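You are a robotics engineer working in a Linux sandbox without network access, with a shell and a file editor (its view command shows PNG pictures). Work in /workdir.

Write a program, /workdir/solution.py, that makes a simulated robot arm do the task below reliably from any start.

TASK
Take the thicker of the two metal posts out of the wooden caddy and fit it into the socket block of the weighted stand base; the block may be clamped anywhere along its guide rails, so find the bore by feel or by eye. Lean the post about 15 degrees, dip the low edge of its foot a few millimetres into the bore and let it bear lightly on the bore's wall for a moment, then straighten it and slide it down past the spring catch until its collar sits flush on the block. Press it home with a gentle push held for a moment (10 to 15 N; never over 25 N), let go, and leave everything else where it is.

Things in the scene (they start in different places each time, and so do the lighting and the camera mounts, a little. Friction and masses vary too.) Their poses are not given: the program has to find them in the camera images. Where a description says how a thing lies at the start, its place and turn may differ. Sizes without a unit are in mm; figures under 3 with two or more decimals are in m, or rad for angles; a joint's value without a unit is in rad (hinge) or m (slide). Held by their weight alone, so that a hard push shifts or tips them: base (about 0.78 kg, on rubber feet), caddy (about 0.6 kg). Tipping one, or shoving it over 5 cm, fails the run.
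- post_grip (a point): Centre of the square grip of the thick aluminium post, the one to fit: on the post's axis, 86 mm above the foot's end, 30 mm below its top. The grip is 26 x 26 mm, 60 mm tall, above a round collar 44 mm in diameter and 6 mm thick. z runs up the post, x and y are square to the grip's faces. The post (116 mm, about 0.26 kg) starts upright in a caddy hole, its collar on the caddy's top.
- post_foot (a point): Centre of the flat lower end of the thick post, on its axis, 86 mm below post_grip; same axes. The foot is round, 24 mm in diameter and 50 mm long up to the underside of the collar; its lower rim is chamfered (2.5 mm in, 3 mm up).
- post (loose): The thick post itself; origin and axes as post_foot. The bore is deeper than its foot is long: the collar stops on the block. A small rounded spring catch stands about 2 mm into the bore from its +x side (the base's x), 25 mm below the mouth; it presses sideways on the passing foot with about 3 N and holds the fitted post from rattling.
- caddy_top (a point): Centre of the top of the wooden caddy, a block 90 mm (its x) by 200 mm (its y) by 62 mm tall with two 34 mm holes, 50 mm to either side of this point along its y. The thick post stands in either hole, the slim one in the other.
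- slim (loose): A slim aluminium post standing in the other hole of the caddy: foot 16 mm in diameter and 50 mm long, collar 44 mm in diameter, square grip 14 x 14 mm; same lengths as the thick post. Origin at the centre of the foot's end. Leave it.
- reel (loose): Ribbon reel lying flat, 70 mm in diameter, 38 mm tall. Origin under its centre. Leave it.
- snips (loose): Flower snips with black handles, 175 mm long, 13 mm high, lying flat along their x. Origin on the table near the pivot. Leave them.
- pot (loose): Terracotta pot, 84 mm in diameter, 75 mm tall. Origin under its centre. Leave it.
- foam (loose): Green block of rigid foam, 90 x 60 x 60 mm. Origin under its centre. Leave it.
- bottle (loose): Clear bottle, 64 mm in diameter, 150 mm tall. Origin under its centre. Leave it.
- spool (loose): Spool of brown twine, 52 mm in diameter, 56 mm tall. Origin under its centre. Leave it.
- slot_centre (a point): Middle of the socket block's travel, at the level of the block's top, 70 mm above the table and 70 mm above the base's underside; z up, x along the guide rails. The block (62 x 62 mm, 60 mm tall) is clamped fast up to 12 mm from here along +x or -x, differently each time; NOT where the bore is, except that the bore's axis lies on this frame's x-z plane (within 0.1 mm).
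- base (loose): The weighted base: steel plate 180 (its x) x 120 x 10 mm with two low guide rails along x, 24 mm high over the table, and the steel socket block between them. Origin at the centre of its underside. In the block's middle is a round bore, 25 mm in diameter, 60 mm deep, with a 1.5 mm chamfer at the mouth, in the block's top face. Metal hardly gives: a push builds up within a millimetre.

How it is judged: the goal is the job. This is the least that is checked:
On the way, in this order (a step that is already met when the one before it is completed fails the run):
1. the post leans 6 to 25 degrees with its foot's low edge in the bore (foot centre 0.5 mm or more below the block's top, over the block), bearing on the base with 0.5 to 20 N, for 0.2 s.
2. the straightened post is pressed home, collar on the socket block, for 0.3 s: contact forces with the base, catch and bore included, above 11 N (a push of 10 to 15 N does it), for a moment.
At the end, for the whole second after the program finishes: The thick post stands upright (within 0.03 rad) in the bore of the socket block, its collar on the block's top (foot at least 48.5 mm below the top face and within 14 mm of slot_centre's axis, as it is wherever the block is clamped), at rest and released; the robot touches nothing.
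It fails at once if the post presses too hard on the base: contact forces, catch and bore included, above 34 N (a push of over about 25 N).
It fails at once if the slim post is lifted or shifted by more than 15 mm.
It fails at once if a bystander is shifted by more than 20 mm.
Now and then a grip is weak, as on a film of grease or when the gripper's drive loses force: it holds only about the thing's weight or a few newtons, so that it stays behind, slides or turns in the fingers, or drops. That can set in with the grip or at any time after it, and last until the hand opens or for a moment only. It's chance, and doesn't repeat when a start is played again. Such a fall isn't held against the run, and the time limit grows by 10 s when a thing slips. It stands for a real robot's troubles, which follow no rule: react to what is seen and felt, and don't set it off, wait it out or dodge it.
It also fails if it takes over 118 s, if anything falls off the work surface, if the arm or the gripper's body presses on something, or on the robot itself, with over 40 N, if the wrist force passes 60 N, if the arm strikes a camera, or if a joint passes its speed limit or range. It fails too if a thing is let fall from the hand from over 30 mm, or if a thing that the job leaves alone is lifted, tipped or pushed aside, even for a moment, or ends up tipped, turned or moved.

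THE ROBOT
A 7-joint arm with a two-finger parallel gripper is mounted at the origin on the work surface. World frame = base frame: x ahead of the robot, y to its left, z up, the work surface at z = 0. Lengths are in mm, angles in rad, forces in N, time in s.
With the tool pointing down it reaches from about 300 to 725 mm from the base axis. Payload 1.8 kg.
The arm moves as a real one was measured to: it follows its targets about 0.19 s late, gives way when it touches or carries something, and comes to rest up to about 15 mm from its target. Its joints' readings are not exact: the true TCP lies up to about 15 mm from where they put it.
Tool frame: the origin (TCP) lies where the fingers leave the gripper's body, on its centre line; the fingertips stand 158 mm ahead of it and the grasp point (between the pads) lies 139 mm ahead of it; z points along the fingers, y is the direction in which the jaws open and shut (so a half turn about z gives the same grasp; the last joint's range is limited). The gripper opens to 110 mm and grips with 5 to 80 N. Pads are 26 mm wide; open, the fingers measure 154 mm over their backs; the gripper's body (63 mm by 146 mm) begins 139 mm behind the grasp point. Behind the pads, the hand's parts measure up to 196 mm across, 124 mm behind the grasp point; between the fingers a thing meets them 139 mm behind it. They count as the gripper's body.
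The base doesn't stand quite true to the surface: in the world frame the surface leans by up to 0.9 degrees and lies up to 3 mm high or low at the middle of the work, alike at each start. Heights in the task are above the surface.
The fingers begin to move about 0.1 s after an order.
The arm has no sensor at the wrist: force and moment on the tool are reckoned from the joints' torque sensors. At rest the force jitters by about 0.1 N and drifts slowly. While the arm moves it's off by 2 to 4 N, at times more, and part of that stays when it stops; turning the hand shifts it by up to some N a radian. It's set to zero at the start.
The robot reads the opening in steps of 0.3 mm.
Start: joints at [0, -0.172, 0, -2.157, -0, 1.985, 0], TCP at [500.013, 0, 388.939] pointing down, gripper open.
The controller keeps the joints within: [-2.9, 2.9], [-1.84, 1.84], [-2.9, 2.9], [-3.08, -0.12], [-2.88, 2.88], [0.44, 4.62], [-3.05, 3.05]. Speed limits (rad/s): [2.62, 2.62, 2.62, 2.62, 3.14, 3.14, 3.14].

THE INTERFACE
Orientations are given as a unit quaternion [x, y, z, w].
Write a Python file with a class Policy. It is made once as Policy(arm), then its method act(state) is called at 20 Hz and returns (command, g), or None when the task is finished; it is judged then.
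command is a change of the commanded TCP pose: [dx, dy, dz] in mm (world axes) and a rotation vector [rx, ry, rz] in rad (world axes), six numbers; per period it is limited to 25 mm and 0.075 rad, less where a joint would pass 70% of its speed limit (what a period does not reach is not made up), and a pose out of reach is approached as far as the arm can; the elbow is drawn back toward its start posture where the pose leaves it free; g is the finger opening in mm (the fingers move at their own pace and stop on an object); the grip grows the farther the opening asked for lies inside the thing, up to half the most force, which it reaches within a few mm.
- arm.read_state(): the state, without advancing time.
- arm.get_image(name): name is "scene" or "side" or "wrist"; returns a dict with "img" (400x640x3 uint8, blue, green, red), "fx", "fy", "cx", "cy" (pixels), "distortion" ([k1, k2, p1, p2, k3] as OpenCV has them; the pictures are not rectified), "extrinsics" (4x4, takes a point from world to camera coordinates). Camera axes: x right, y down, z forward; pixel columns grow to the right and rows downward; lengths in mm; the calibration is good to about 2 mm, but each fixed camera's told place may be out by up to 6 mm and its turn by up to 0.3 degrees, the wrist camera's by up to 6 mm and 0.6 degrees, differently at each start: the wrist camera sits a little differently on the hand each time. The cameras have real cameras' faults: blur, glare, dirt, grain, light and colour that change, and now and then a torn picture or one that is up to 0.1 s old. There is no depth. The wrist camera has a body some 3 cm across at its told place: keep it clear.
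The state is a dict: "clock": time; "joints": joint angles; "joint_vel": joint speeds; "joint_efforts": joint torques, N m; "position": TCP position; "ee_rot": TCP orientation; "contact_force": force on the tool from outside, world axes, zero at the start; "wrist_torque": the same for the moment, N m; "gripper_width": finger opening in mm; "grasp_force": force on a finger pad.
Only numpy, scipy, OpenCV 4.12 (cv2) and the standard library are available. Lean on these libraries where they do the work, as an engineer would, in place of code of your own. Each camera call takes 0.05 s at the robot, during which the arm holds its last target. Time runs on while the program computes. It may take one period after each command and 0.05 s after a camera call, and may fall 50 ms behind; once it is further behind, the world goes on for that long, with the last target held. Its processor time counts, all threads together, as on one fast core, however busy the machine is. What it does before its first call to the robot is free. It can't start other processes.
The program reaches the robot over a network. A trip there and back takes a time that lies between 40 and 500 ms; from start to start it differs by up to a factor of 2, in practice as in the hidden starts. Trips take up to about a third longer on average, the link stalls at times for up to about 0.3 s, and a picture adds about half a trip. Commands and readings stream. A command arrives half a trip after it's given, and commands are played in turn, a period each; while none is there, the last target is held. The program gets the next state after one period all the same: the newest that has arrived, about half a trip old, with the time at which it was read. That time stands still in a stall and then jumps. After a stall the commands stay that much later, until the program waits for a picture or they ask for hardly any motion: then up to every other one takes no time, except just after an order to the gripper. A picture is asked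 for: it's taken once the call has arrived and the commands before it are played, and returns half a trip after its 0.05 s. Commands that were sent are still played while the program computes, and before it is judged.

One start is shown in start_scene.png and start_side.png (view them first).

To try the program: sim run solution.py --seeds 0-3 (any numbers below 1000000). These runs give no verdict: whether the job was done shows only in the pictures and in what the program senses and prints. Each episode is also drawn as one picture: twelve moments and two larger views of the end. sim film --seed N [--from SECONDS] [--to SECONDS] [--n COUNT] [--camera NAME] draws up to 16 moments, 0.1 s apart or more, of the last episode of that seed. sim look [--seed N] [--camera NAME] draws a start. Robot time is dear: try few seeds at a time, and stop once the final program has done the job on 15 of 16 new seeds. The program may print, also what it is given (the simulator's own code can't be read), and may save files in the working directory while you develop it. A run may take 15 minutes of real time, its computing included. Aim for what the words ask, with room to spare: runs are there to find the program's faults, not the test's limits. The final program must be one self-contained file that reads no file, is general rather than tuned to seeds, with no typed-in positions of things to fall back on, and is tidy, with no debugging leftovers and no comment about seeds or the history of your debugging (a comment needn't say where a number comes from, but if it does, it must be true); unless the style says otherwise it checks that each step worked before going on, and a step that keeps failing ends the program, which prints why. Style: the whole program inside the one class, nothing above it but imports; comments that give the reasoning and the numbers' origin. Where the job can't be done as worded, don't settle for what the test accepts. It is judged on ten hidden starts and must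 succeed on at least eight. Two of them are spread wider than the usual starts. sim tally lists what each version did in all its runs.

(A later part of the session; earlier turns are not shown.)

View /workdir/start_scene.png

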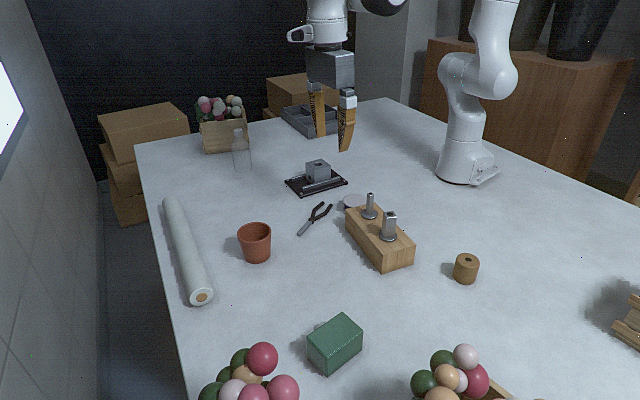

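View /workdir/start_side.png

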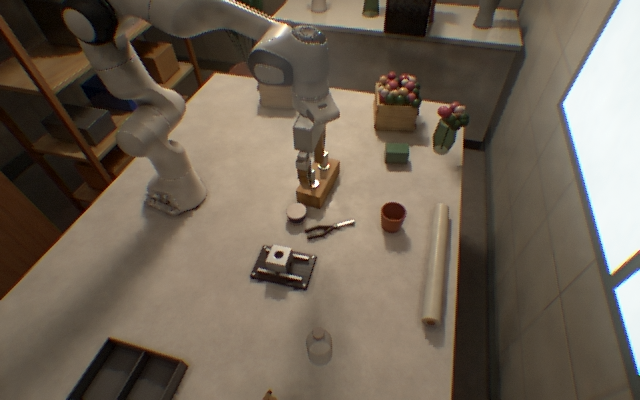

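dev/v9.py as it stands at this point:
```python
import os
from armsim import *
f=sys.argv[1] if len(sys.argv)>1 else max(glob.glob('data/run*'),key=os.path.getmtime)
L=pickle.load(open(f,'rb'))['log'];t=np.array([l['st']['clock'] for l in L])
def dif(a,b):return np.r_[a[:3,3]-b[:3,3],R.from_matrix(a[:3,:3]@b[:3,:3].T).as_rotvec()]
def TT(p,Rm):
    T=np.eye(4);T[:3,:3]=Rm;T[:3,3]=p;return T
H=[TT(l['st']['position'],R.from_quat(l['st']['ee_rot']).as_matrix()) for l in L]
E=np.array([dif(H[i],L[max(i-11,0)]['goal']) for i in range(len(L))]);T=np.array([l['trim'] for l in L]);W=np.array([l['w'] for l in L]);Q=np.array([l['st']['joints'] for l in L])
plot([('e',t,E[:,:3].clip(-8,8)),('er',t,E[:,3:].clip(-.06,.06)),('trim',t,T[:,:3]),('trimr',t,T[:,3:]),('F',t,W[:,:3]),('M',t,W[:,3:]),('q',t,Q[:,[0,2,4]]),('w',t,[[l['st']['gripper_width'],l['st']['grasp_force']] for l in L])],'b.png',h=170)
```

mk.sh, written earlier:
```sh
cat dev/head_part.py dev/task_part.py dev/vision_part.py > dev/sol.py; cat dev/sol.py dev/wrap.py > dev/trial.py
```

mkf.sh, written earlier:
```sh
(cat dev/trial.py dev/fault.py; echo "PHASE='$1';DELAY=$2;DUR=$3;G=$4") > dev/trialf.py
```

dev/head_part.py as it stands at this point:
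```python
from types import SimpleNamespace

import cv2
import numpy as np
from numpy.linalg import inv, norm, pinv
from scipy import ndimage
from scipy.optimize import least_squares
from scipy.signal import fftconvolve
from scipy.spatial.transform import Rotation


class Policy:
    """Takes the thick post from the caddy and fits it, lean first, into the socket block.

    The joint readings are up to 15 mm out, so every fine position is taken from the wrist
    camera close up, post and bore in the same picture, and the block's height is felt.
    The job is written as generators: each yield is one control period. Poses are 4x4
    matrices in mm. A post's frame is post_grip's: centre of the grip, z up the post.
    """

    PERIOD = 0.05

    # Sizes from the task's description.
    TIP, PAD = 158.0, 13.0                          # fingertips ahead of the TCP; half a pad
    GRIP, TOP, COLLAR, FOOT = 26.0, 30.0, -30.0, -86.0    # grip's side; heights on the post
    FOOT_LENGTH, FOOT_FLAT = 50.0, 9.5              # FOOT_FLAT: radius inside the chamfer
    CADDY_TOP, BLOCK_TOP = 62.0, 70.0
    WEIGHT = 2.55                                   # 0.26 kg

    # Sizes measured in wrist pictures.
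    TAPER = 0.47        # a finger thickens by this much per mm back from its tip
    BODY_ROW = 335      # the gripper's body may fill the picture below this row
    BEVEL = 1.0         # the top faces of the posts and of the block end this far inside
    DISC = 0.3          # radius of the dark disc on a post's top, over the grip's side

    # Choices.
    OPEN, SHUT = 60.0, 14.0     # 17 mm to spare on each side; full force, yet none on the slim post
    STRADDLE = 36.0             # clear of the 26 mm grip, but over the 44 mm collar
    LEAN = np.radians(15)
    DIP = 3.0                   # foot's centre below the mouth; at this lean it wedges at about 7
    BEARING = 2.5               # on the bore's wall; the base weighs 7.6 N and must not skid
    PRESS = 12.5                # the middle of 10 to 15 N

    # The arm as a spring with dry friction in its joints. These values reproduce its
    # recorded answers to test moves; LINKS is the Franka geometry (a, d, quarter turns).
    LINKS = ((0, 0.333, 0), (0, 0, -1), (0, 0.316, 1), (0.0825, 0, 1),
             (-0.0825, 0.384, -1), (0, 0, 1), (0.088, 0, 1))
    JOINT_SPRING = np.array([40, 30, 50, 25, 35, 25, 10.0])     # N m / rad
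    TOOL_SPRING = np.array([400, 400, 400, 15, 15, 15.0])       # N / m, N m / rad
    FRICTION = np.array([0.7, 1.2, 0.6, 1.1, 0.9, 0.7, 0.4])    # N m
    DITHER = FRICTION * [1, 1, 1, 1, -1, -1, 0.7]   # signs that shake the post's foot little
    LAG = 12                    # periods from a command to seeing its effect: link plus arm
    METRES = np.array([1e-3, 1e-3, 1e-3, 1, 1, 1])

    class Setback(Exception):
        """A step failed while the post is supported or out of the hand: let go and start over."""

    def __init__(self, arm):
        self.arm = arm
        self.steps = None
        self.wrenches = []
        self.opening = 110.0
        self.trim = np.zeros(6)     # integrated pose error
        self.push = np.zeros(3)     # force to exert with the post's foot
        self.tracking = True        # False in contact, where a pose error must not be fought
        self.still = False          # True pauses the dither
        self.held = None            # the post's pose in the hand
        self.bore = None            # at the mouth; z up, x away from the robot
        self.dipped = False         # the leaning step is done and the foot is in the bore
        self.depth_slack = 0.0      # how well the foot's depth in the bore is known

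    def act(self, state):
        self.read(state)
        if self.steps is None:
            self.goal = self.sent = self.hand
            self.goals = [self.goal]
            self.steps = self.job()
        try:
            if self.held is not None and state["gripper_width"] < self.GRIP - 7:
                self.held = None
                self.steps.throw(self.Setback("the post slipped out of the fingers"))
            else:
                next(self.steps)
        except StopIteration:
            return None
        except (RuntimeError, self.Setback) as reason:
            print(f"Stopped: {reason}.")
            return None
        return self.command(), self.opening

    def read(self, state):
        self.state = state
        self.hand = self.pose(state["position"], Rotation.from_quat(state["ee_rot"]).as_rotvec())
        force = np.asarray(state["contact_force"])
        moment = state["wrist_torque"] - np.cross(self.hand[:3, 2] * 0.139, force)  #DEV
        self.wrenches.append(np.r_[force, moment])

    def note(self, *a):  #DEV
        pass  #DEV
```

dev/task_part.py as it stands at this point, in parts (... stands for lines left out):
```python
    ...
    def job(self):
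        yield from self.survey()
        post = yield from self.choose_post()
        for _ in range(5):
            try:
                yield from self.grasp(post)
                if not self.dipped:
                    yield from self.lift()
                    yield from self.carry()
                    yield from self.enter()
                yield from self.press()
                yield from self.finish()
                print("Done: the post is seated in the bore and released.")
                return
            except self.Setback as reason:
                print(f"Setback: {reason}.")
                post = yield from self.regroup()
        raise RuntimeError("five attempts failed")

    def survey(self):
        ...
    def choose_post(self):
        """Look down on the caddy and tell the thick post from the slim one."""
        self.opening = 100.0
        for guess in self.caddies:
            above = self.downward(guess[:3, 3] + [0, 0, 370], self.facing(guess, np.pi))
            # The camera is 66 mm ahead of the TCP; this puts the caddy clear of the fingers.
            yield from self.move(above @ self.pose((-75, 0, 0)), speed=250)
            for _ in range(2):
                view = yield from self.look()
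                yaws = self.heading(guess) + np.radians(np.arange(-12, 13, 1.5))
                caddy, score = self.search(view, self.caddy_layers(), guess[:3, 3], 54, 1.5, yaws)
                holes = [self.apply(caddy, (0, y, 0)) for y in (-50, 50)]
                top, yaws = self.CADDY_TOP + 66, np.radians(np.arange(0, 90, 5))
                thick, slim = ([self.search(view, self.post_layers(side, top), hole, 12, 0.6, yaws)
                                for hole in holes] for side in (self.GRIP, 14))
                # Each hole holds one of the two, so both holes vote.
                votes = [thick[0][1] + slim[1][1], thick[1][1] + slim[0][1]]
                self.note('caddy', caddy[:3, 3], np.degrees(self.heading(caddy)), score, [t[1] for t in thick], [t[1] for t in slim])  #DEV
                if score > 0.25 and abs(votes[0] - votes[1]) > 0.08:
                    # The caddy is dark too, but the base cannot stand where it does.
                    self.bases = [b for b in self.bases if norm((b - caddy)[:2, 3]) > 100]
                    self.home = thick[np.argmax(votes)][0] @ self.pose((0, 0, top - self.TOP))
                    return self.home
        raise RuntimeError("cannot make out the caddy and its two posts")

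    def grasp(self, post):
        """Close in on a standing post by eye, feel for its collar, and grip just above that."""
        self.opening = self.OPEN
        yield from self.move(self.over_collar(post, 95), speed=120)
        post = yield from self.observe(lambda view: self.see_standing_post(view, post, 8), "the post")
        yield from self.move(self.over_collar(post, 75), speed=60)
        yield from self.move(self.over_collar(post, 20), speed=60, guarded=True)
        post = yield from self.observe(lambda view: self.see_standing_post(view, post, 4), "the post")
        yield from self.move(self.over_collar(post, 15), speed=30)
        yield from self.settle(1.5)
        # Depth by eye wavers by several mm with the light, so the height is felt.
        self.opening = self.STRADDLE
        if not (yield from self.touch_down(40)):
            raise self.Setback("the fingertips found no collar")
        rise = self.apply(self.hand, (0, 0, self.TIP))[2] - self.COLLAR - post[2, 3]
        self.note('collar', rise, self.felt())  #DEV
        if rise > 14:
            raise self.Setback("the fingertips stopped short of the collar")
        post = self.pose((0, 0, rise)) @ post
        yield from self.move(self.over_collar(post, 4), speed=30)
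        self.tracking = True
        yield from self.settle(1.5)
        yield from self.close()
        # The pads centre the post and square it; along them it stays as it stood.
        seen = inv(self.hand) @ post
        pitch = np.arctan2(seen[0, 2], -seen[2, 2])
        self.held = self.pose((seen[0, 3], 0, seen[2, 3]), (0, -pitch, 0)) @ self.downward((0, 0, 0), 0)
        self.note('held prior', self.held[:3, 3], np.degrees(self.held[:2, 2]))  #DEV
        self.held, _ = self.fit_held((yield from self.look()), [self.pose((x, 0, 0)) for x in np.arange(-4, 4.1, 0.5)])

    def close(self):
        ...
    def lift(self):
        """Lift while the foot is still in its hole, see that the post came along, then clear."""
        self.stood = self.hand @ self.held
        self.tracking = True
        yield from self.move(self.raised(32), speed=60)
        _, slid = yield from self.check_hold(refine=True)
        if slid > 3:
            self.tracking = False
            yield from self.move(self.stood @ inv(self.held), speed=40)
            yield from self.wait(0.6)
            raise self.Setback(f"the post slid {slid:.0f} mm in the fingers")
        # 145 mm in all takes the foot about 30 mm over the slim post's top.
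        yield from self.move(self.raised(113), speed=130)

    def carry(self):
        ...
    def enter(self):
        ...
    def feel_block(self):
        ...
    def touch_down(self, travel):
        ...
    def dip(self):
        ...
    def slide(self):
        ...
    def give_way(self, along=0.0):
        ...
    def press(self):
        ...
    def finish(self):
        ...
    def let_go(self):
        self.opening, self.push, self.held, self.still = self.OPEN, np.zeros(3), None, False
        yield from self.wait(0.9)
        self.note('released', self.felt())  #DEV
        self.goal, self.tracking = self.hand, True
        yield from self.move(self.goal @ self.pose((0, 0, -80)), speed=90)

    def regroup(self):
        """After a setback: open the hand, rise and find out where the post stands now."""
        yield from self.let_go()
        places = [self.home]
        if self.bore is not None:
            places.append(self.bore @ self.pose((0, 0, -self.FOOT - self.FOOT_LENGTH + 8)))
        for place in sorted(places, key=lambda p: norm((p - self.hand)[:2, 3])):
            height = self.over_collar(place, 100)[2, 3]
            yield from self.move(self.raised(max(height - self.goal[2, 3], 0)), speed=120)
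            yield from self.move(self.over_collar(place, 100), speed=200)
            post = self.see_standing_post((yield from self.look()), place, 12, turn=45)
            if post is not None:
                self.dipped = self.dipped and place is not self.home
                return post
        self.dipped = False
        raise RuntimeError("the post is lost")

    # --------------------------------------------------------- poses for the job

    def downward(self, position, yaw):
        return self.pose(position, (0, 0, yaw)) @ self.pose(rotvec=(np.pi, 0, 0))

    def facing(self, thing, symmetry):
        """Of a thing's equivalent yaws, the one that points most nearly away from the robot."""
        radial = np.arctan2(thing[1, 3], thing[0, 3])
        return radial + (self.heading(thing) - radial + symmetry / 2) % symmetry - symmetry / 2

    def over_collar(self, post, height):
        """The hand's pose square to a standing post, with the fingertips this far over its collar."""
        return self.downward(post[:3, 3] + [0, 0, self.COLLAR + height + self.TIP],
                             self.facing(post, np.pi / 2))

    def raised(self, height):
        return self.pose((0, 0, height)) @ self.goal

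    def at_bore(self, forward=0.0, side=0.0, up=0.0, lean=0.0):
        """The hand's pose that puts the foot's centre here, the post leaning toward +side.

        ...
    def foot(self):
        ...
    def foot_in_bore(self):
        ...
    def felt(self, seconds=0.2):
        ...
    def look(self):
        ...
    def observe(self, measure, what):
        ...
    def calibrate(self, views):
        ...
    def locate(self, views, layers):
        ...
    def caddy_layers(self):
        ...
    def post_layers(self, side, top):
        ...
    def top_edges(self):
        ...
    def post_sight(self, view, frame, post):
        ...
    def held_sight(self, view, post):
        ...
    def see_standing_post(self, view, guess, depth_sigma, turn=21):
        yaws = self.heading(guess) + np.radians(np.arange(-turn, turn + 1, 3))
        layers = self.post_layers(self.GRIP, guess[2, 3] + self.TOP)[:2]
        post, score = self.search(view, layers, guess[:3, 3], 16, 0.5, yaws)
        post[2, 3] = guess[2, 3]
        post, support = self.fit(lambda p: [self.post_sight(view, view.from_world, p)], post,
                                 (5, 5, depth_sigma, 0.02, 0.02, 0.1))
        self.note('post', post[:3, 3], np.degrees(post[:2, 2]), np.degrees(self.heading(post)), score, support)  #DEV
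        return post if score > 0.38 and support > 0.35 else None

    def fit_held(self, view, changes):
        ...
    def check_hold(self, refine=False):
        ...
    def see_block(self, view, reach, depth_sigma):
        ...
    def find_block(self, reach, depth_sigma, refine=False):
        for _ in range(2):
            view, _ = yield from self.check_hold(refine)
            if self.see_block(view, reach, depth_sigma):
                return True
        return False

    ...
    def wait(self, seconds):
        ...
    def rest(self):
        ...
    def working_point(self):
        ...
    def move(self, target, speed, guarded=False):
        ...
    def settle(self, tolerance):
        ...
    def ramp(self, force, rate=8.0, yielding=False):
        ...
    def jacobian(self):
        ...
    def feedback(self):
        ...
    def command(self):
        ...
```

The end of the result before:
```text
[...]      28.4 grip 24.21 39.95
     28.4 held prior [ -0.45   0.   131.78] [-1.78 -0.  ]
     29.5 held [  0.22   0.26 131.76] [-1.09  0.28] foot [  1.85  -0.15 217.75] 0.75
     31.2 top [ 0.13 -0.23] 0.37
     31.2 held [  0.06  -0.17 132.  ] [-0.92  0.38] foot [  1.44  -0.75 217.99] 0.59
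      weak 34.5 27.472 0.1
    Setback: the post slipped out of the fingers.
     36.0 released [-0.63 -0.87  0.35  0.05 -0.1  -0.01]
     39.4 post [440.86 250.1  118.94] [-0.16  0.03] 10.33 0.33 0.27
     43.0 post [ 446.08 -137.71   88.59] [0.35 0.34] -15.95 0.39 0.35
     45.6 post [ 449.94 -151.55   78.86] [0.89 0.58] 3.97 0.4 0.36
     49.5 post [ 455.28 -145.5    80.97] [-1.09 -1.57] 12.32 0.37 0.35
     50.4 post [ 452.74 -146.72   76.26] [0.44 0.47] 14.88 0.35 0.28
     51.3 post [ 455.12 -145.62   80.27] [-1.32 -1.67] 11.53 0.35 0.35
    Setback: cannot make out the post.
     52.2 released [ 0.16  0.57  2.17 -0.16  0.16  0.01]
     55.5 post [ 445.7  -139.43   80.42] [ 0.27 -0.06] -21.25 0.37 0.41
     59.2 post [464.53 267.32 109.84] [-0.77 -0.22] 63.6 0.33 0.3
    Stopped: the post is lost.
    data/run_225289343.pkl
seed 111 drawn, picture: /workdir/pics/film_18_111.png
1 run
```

```bash
cd /workdir; python3 dev/show.py data/run_225289343.pkl 2>/dev/null; python3 dev/v9.py data/run_225289343.pkl; sim film --seed 111 --from 34 --to 36.5 --n 12 --camera side
```

View /workdir/a.png

View /workdir/b.png

View /workdir/pics/film_18_111.png

```text
picture: /workdir/pics/part_0_111.png
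```

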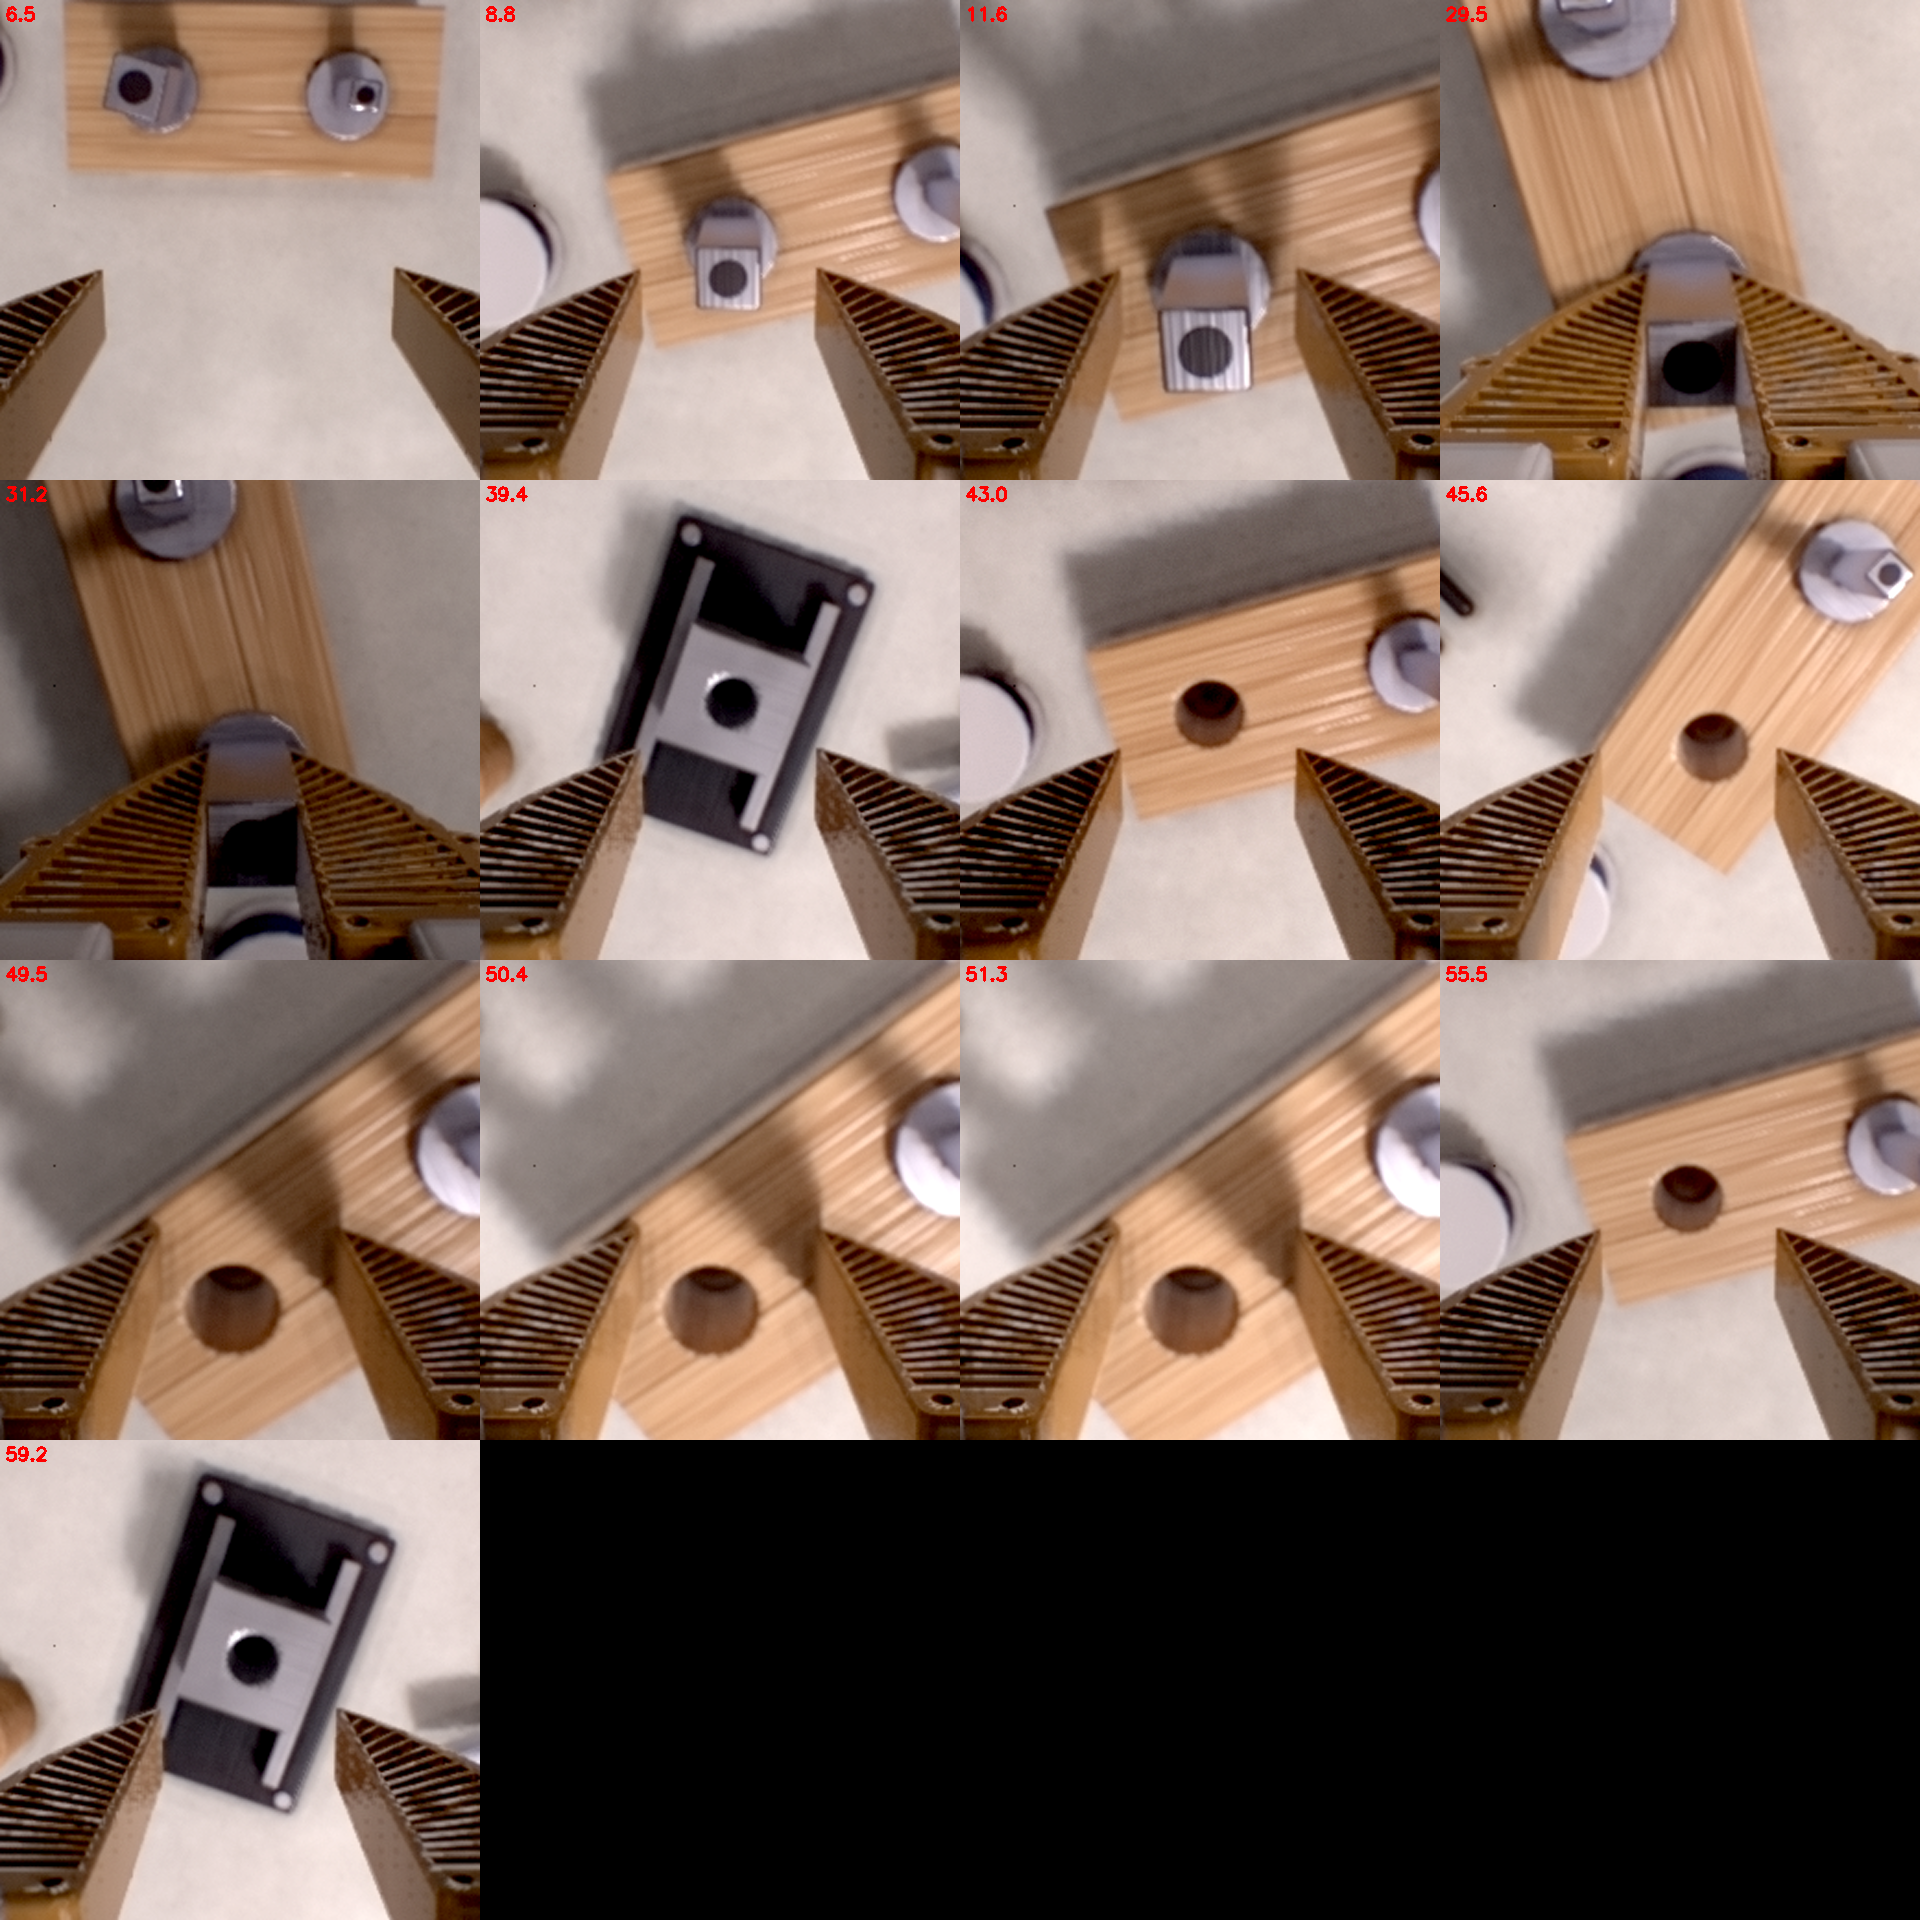

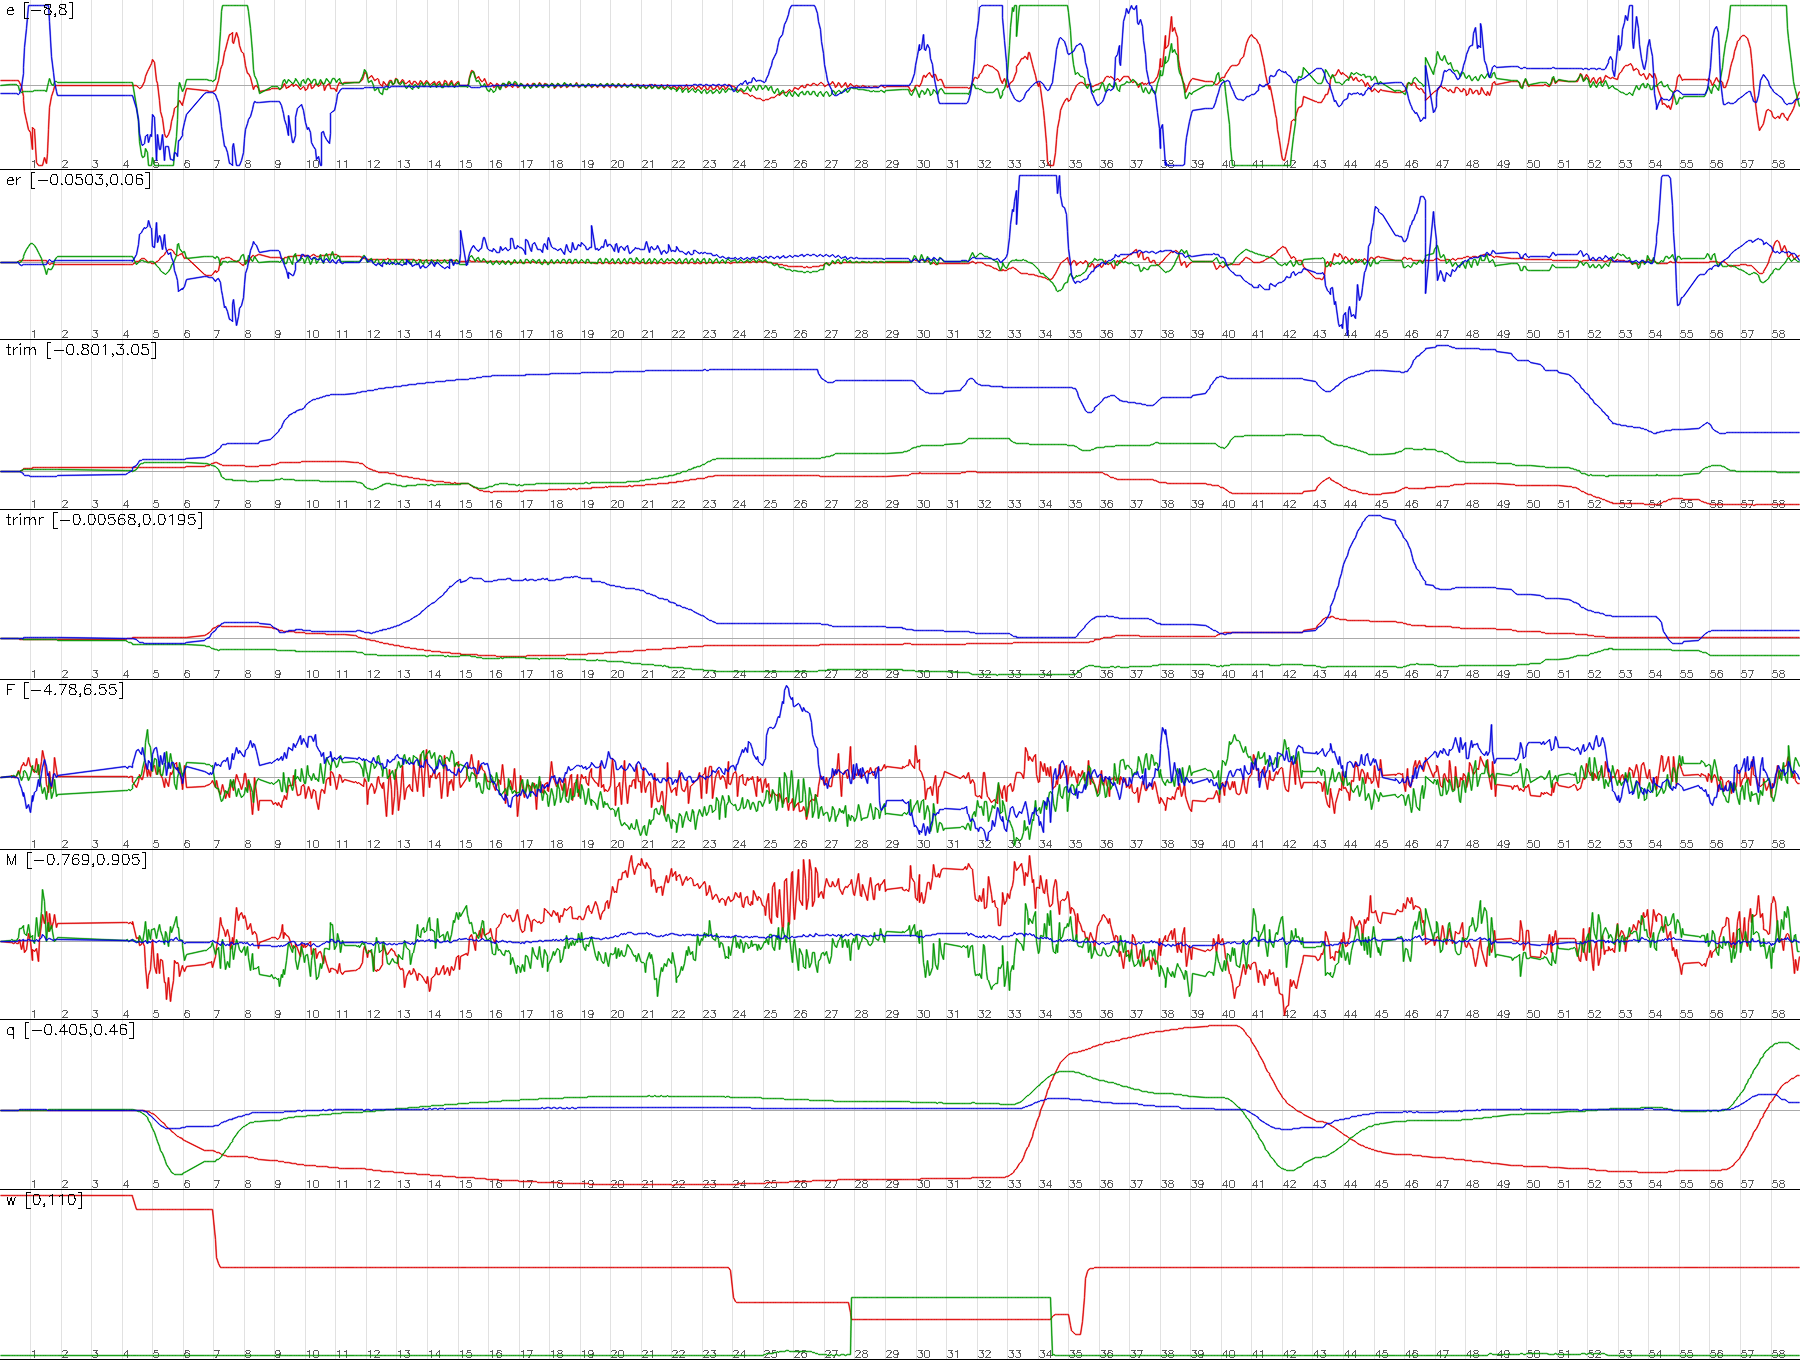

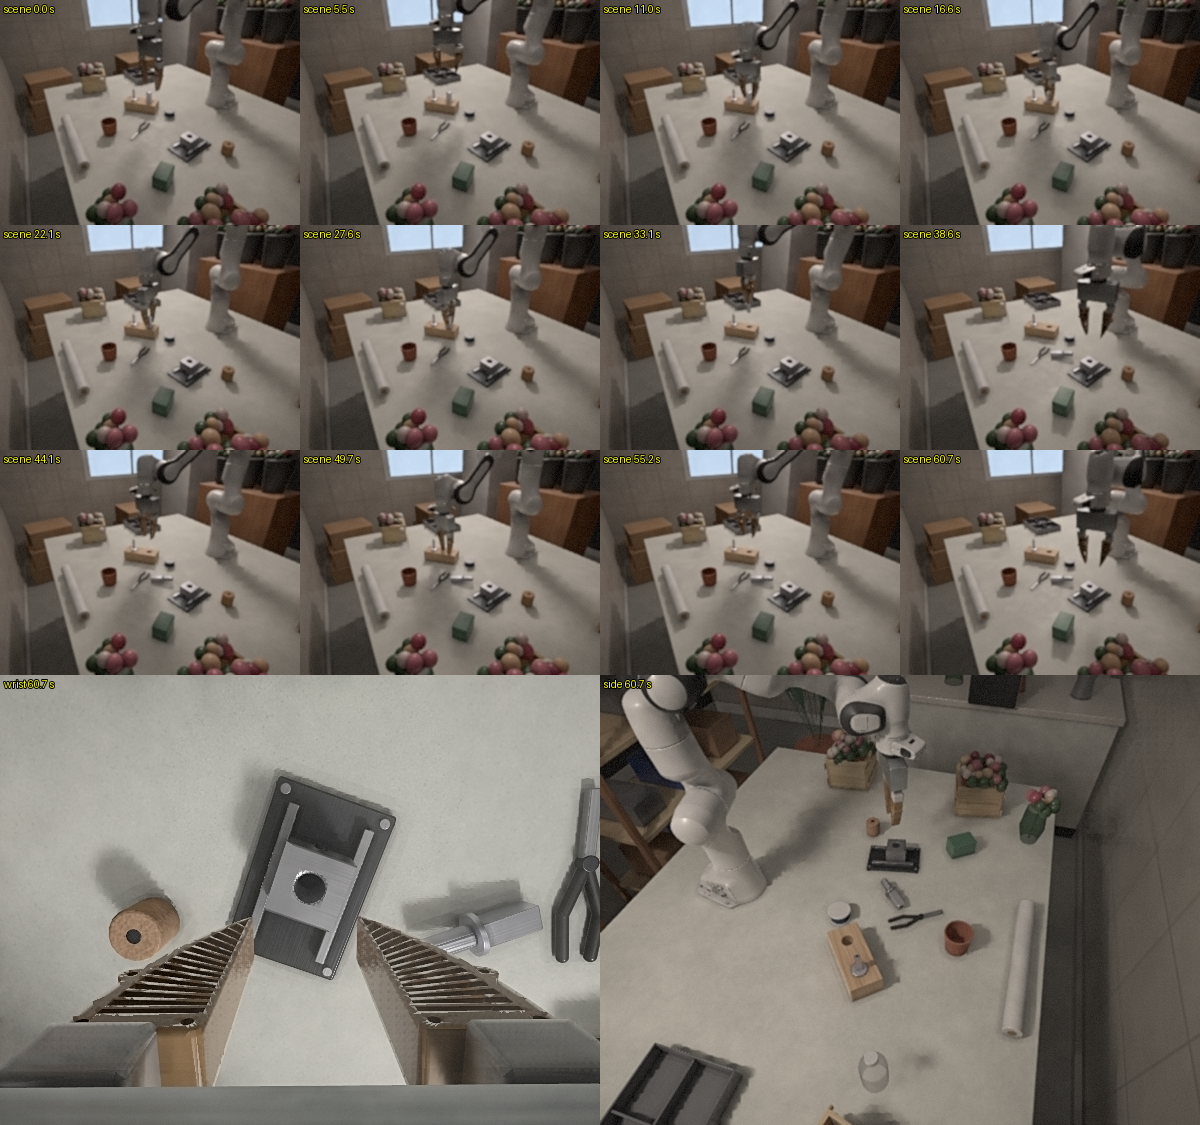

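```bash
cd /workdir; python3 - <<'E'
h=open('dev/head_part.py').read()
h=h.replace("""    WEIGHT = 2.55 ""","""    SLOPE = np.arctan2(22 - 13, 60)                 # fallen, it rests on its collar and its top
    WEIGHT = 2.55 """)
open('dev/head_part.py','w').write(h)
s=open('dev/task_part.py').read()
def rep(a,b,new):
    global s
    i=s.index(a);j=s.index(b,i);s=s[:i]+new+s[j:]
rep("    def regroup(","    # --------------------------------------------------------- poses",'''    # ------------------------------------------------------------ after a setback

    def regroup(self):
        """Open the hand, rise and find the post; returns it standing, ready to be grasped."""
        lost_at = self.hand[:3, 3] * [1, 1, 0]
        yield from self.let_go()
        if self.bore is not None and norm((self.bore[:3, 3] - lost_at)[:2]) < 100:
            # It may have stopped at the catch, 25 mm short of home; look halfway between.
            post = yield from self.look_for_post(self.bore @ self.pose((0, 0, -self.FOOT - 38)))
            if post is not None:
                return post
        self.dipped = False
        if norm((self.home[:3, 3] - lost_at)[:2]) < 100:
            post = yield from self.look_for_post(self.home)
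            if post is not None:
                return post
        yield from self.stand_up((yield from self.find_fallen(lost_at)))
        post = yield from self.look_for_post(self.home)
        if post is None:
            raise RuntimeError("the fallen post did not stay up")
        return post

    def look_for_post(self, place):
        target = self.over_collar(place, 105, self.facing(place, np.pi / 2))
        rise = self.apply(target, (0, 0, self.TIP))[2] - self.apply(self.goal, (0, 0, self.TIP))[2]
        yield from self.move(self.raised(max(rise, 0)), speed=150)
        yield from self.move(target, speed=200)
        for _ in range(2):
            post = self.see_standing_post((yield from self.look()), place, 12, turn=45)
            if post is not None:
                return post
        return None

    def find_fallen(self, lost_at):
        """Level pose of the post lying on the table: origin under the grip, x toward its top."""
        self.opening = 110.0
        z = 28      # about the height of the lying post's upper outline
        outline = [self.line((30, -13, z), (30, 13, z)), self.line((-86, -10, z), (-86, 10, z))]
        for side in (-1, 1):
            outline += [self.line((-28, 13 * side, z), (30, 13 * side, z)),
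                        self.line((-84, 12 * side, z), (-38, 12 * side, z))]
            outline += [self.line((x, 13 * side, z), (x, 22 * side, z), 1) for x in (-30, -36)]
        layers = [("edge", np.vstack(outline))]
        yaws = np.radians(np.arange(0, 360, 5))
        radial = np.arctan2(lost_at[1], lost_at[0])
        for shift in (0, 130, -130):
            spot = self.pose(lost_at, (0, 0, radial)) @ self.pose((shift, 0, 0))
            yield from self.move(self.overhead(spot[:3, 3], 470, radial), speed=250)
            guess, score = self.search((yield from self.look()), layers, spot[:3, 3], 240, 2.5, yaws)
            self.note('fallen?', guess[:3, 3], np.degrees(self.heading(guess)), score)  #DEV
            middle = self.apply(guess, (-28, 0, 0))
            yield from self.move(self.overhead(middle, 340, radial), speed=200)
            fallen, score = self.search((yield from self.look()), layers, middle, 55, 1, yaws)
            self.note('fallen', fallen[:3, 3], np.degrees(self.heading(fallen)), score)  #DEV
            if score > 0.3:
                return fallen
        raise RuntimeError("the post fell and cannot be found lying flat on the table")

    def stand_up(self, fallen):
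        """Pick the lying post up and stand it on the table where it lay.

        The hand comes in slanting from the post's top end, so that it shares the quarter turn
        between the pick and the setting down and stays clear of the table in both.
        """
        tip = self.apply(fallen, (-4, 0, 0))
        for slant in np.radians((45, 35, 25)):
            # The wrist is 350 mm behind the fingertips and cannot go much past 700 mm out.
            if norm(self.apply(fallen, (350 * np.sin(slant), 0, 0))) < 700:
                break
        hand = (self.pose(rotvec=fallen[:3, 1] * slant)
                @ self.downward((0, 0, 0), self.facing(fallen, np.pi)) @ self.pose((0, 0, -self.TIP)))
        corner = self.PAD * np.sin(slant)       # the fingertips' low corner is this far below them
        self.opening = self.OPEN
        yield from self.move(self.pose(tip + [0, 0, 130]) @ hand, speed=170)
        yield from self.move(self.pose(tip + [0, 0, corner + 28]) @ hand, speed=80, guarded=True)
        yield from self.settle(2.0)
        if not (yield from self.touch_down(50)):
            raise RuntimeError("the fingertips found no table beside the fallen post")
        table = self.apply(self.hand, (0, 0, self.TIP))[2] - corner
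        self.note('table', table)  #DEV
        yield from self.move(self.pose(tip + [0, 0, table + corner + 2]) @ hand, speed=30)
        yield from self.wait(0.4)
        yield from self.close()
        # The grip's centre lies midway between the collar's radius and half the grip's side.
        post = fallen @ self.pose((0, 0, table + 17.5), (0, np.pi / 2 + self.SLOPE, 0))
        self.held = inv(self.hand) @ post
        self.held[1, 3] = 0
        self.tracking = True
        yield from self.move(self.raised(120), speed=120)

        # Set it down with the hand slanting across the line from the robot, which it can reach.
        radial = np.arctan2(tip[1], tip[0])
        across = radial + np.copysign(np.pi / 2, np.sin(self.heading(self.goal) - radial))
        upright = self.pose(fallen[:3, 3] + [0, 0, table - self.FOOT],
                            (0, 0, across - self.heading(inv(self.held))))
        yield from self.move(self.pose((0, 0, 90)) @ upright @ inv(self.held), speed=170)
        yield from self.move(self.pose((0, 0, 22)) @ upright @ inv(self.held), speed=70, guarded=True)
        yield from self.settle(2.0)
        if not (yield from self.touch_down(45)):
            raise RuntimeError("the post's foot found no table")
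        self.home = self.pose((self.hand @ self.held)[:3, 3], (0, 0, self.heading(upright)))
        self.note('stood', self.home[:3, 3], np.degrees((self.hand @ self.held)[:2, 2]))  #DEV
        yield from self.let_go()

''')
rep("    def over_collar(","    def raised(",'''    def over_collar(self, post, height, near=None):
        """The hand's pose square to a standing post, the fingertips this far over its collar.

        Of the four faces it takes the one nearest a given yaw, or else the hand's present one.
        """
        yaw = self.facing(post, np.pi / 2, self.heading(self.goal) if near is None else near)
        return self.downward(post[:3, 3] + [0, 0, self.COLLAR + height + self.TIP], yaw)

    def overhead(self, point, height, yaw):
        """The hand's pose that shows a point clear of the fingers; the camera is 66 mm ahead."""
        return self.downward((point[0], point[1], height), yaw) @ self.pose((-75, 0, 0))

''')
rep("    def facing(","    def over_collar(",'''    def facing(self, thing, symmetry, near=None):
        """Of a thing's equivalent yaws, the nearest to a given one, or else to straight outward."""
        near = np.arctan2(thing[1, 3], thing[0, 3]) if near is None else near
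        return near + (self.heading(thing) - near + symmetry / 2) % symmetry - symmetry / 2

''')
rep("            above = self.downward(guess","            for _ in range(2):","            yield from self.move(self.overhead(guess[:3, 3], 370, self.facing(guess, np.pi)), speed=250)\n")
s=s.replace("self.over_collar(post, 95), speed=120","self.over_collar(post, 95, self.facing(post, np.pi / 2)), speed=140")
s=s.replace("return post if score > 0.38 and support > 0.35 else None","# An empty hole adds up to about 0.7, the post to 1.2 or more.\n        return post if score + support > 0.95 else None")
s=s.replace("yield from self.move(self.raised(113), speed=130)","yield from self.move(self.raised(113), speed=130)")
s=s.replace("""        # 145 mm in all takes the foot about 30 mm over the slim post's top.
        yield from self.move(self.raised(113), speed=130)""","""        # The slim post's top is 128 mm above the table, and the foot stood at 12 mm or less.
        yield from self.move(self.raised(122), speed=130)""")
s=s.replace("self.stood = self.hand","stood = self.hand").replace("self.stood @","stood @")
s=s.replace("""        for _ in range(5):
            try:
                yield from self.grasp(post)""","""        for _ in range(5):
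            try:
                if post is None:
                    post = yield from self.regroup()
                yield from self.grasp(post)""").replace("""                post = yield from self.regroup()
        raise""","""                post = None
        raise""")
open('dev/task_part.py','w').write(s)
h=open('dev/head_part.py').read().replace("except (RuntimeError, self.Setback) as","except RuntimeError as")
open('dev/head_part.py','w').write(h)
E
sh dev/mk.sh; F='locate|settle|  *[0-9.]+ (mount|caddy|hover|top|held) '; sh dev/mkf.sh carry 1.5 0.6 28; sim run dev/trialf.py --seeds 111 | grep -vE "$F"
```

```text
seed 111: stopped at 36.76 s: the arm or the gripper's body pressed on something with over 40 N (36.76 s, 2.12 s of it while the program computed)
  peaks (forces smoothed over 0.04 s; joint_speed as a share of its limit): {'wrist_N': 6.18, 'joint_speed': 0.68}
  printed:
      8.6 post [ 431.07 -147.71   99.29] [-1.33  0.07] 21.93 0.69 0.78
     11.3 post [ 430.06 -147.27  100.73] [-1.17  1.38] 26.16 0.72 0.8
     15.3 collar 4.63 [-1.29  1.77  6.26 -0.58  0.3  -0.  ]
     17.6 grip 24.21 39.89
      weak 23.3 24.208000000000002 39.9
    Setback: the post slipped out of the fingers.
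     25.2 released [ 0.44  1.09  0.68 -0.25 -0.03  0.01]
     28.6 post [439.81 248.61 114.22] [-0.33  0.23] 21.28 0.31 0.27
     29.6 post [439.92 249.42 116.65] [-0.39 -0.04] 18.96 0.32 0.3
     31.6 fallen? [474.33 218.45   0.  ] 10.0 0.42
     33.9 fallen [404.76 204.58   0.  ] -170.0 0.42
seed 111 drawn, picture: /workdir/pics/film_19_111.png
1 run
```

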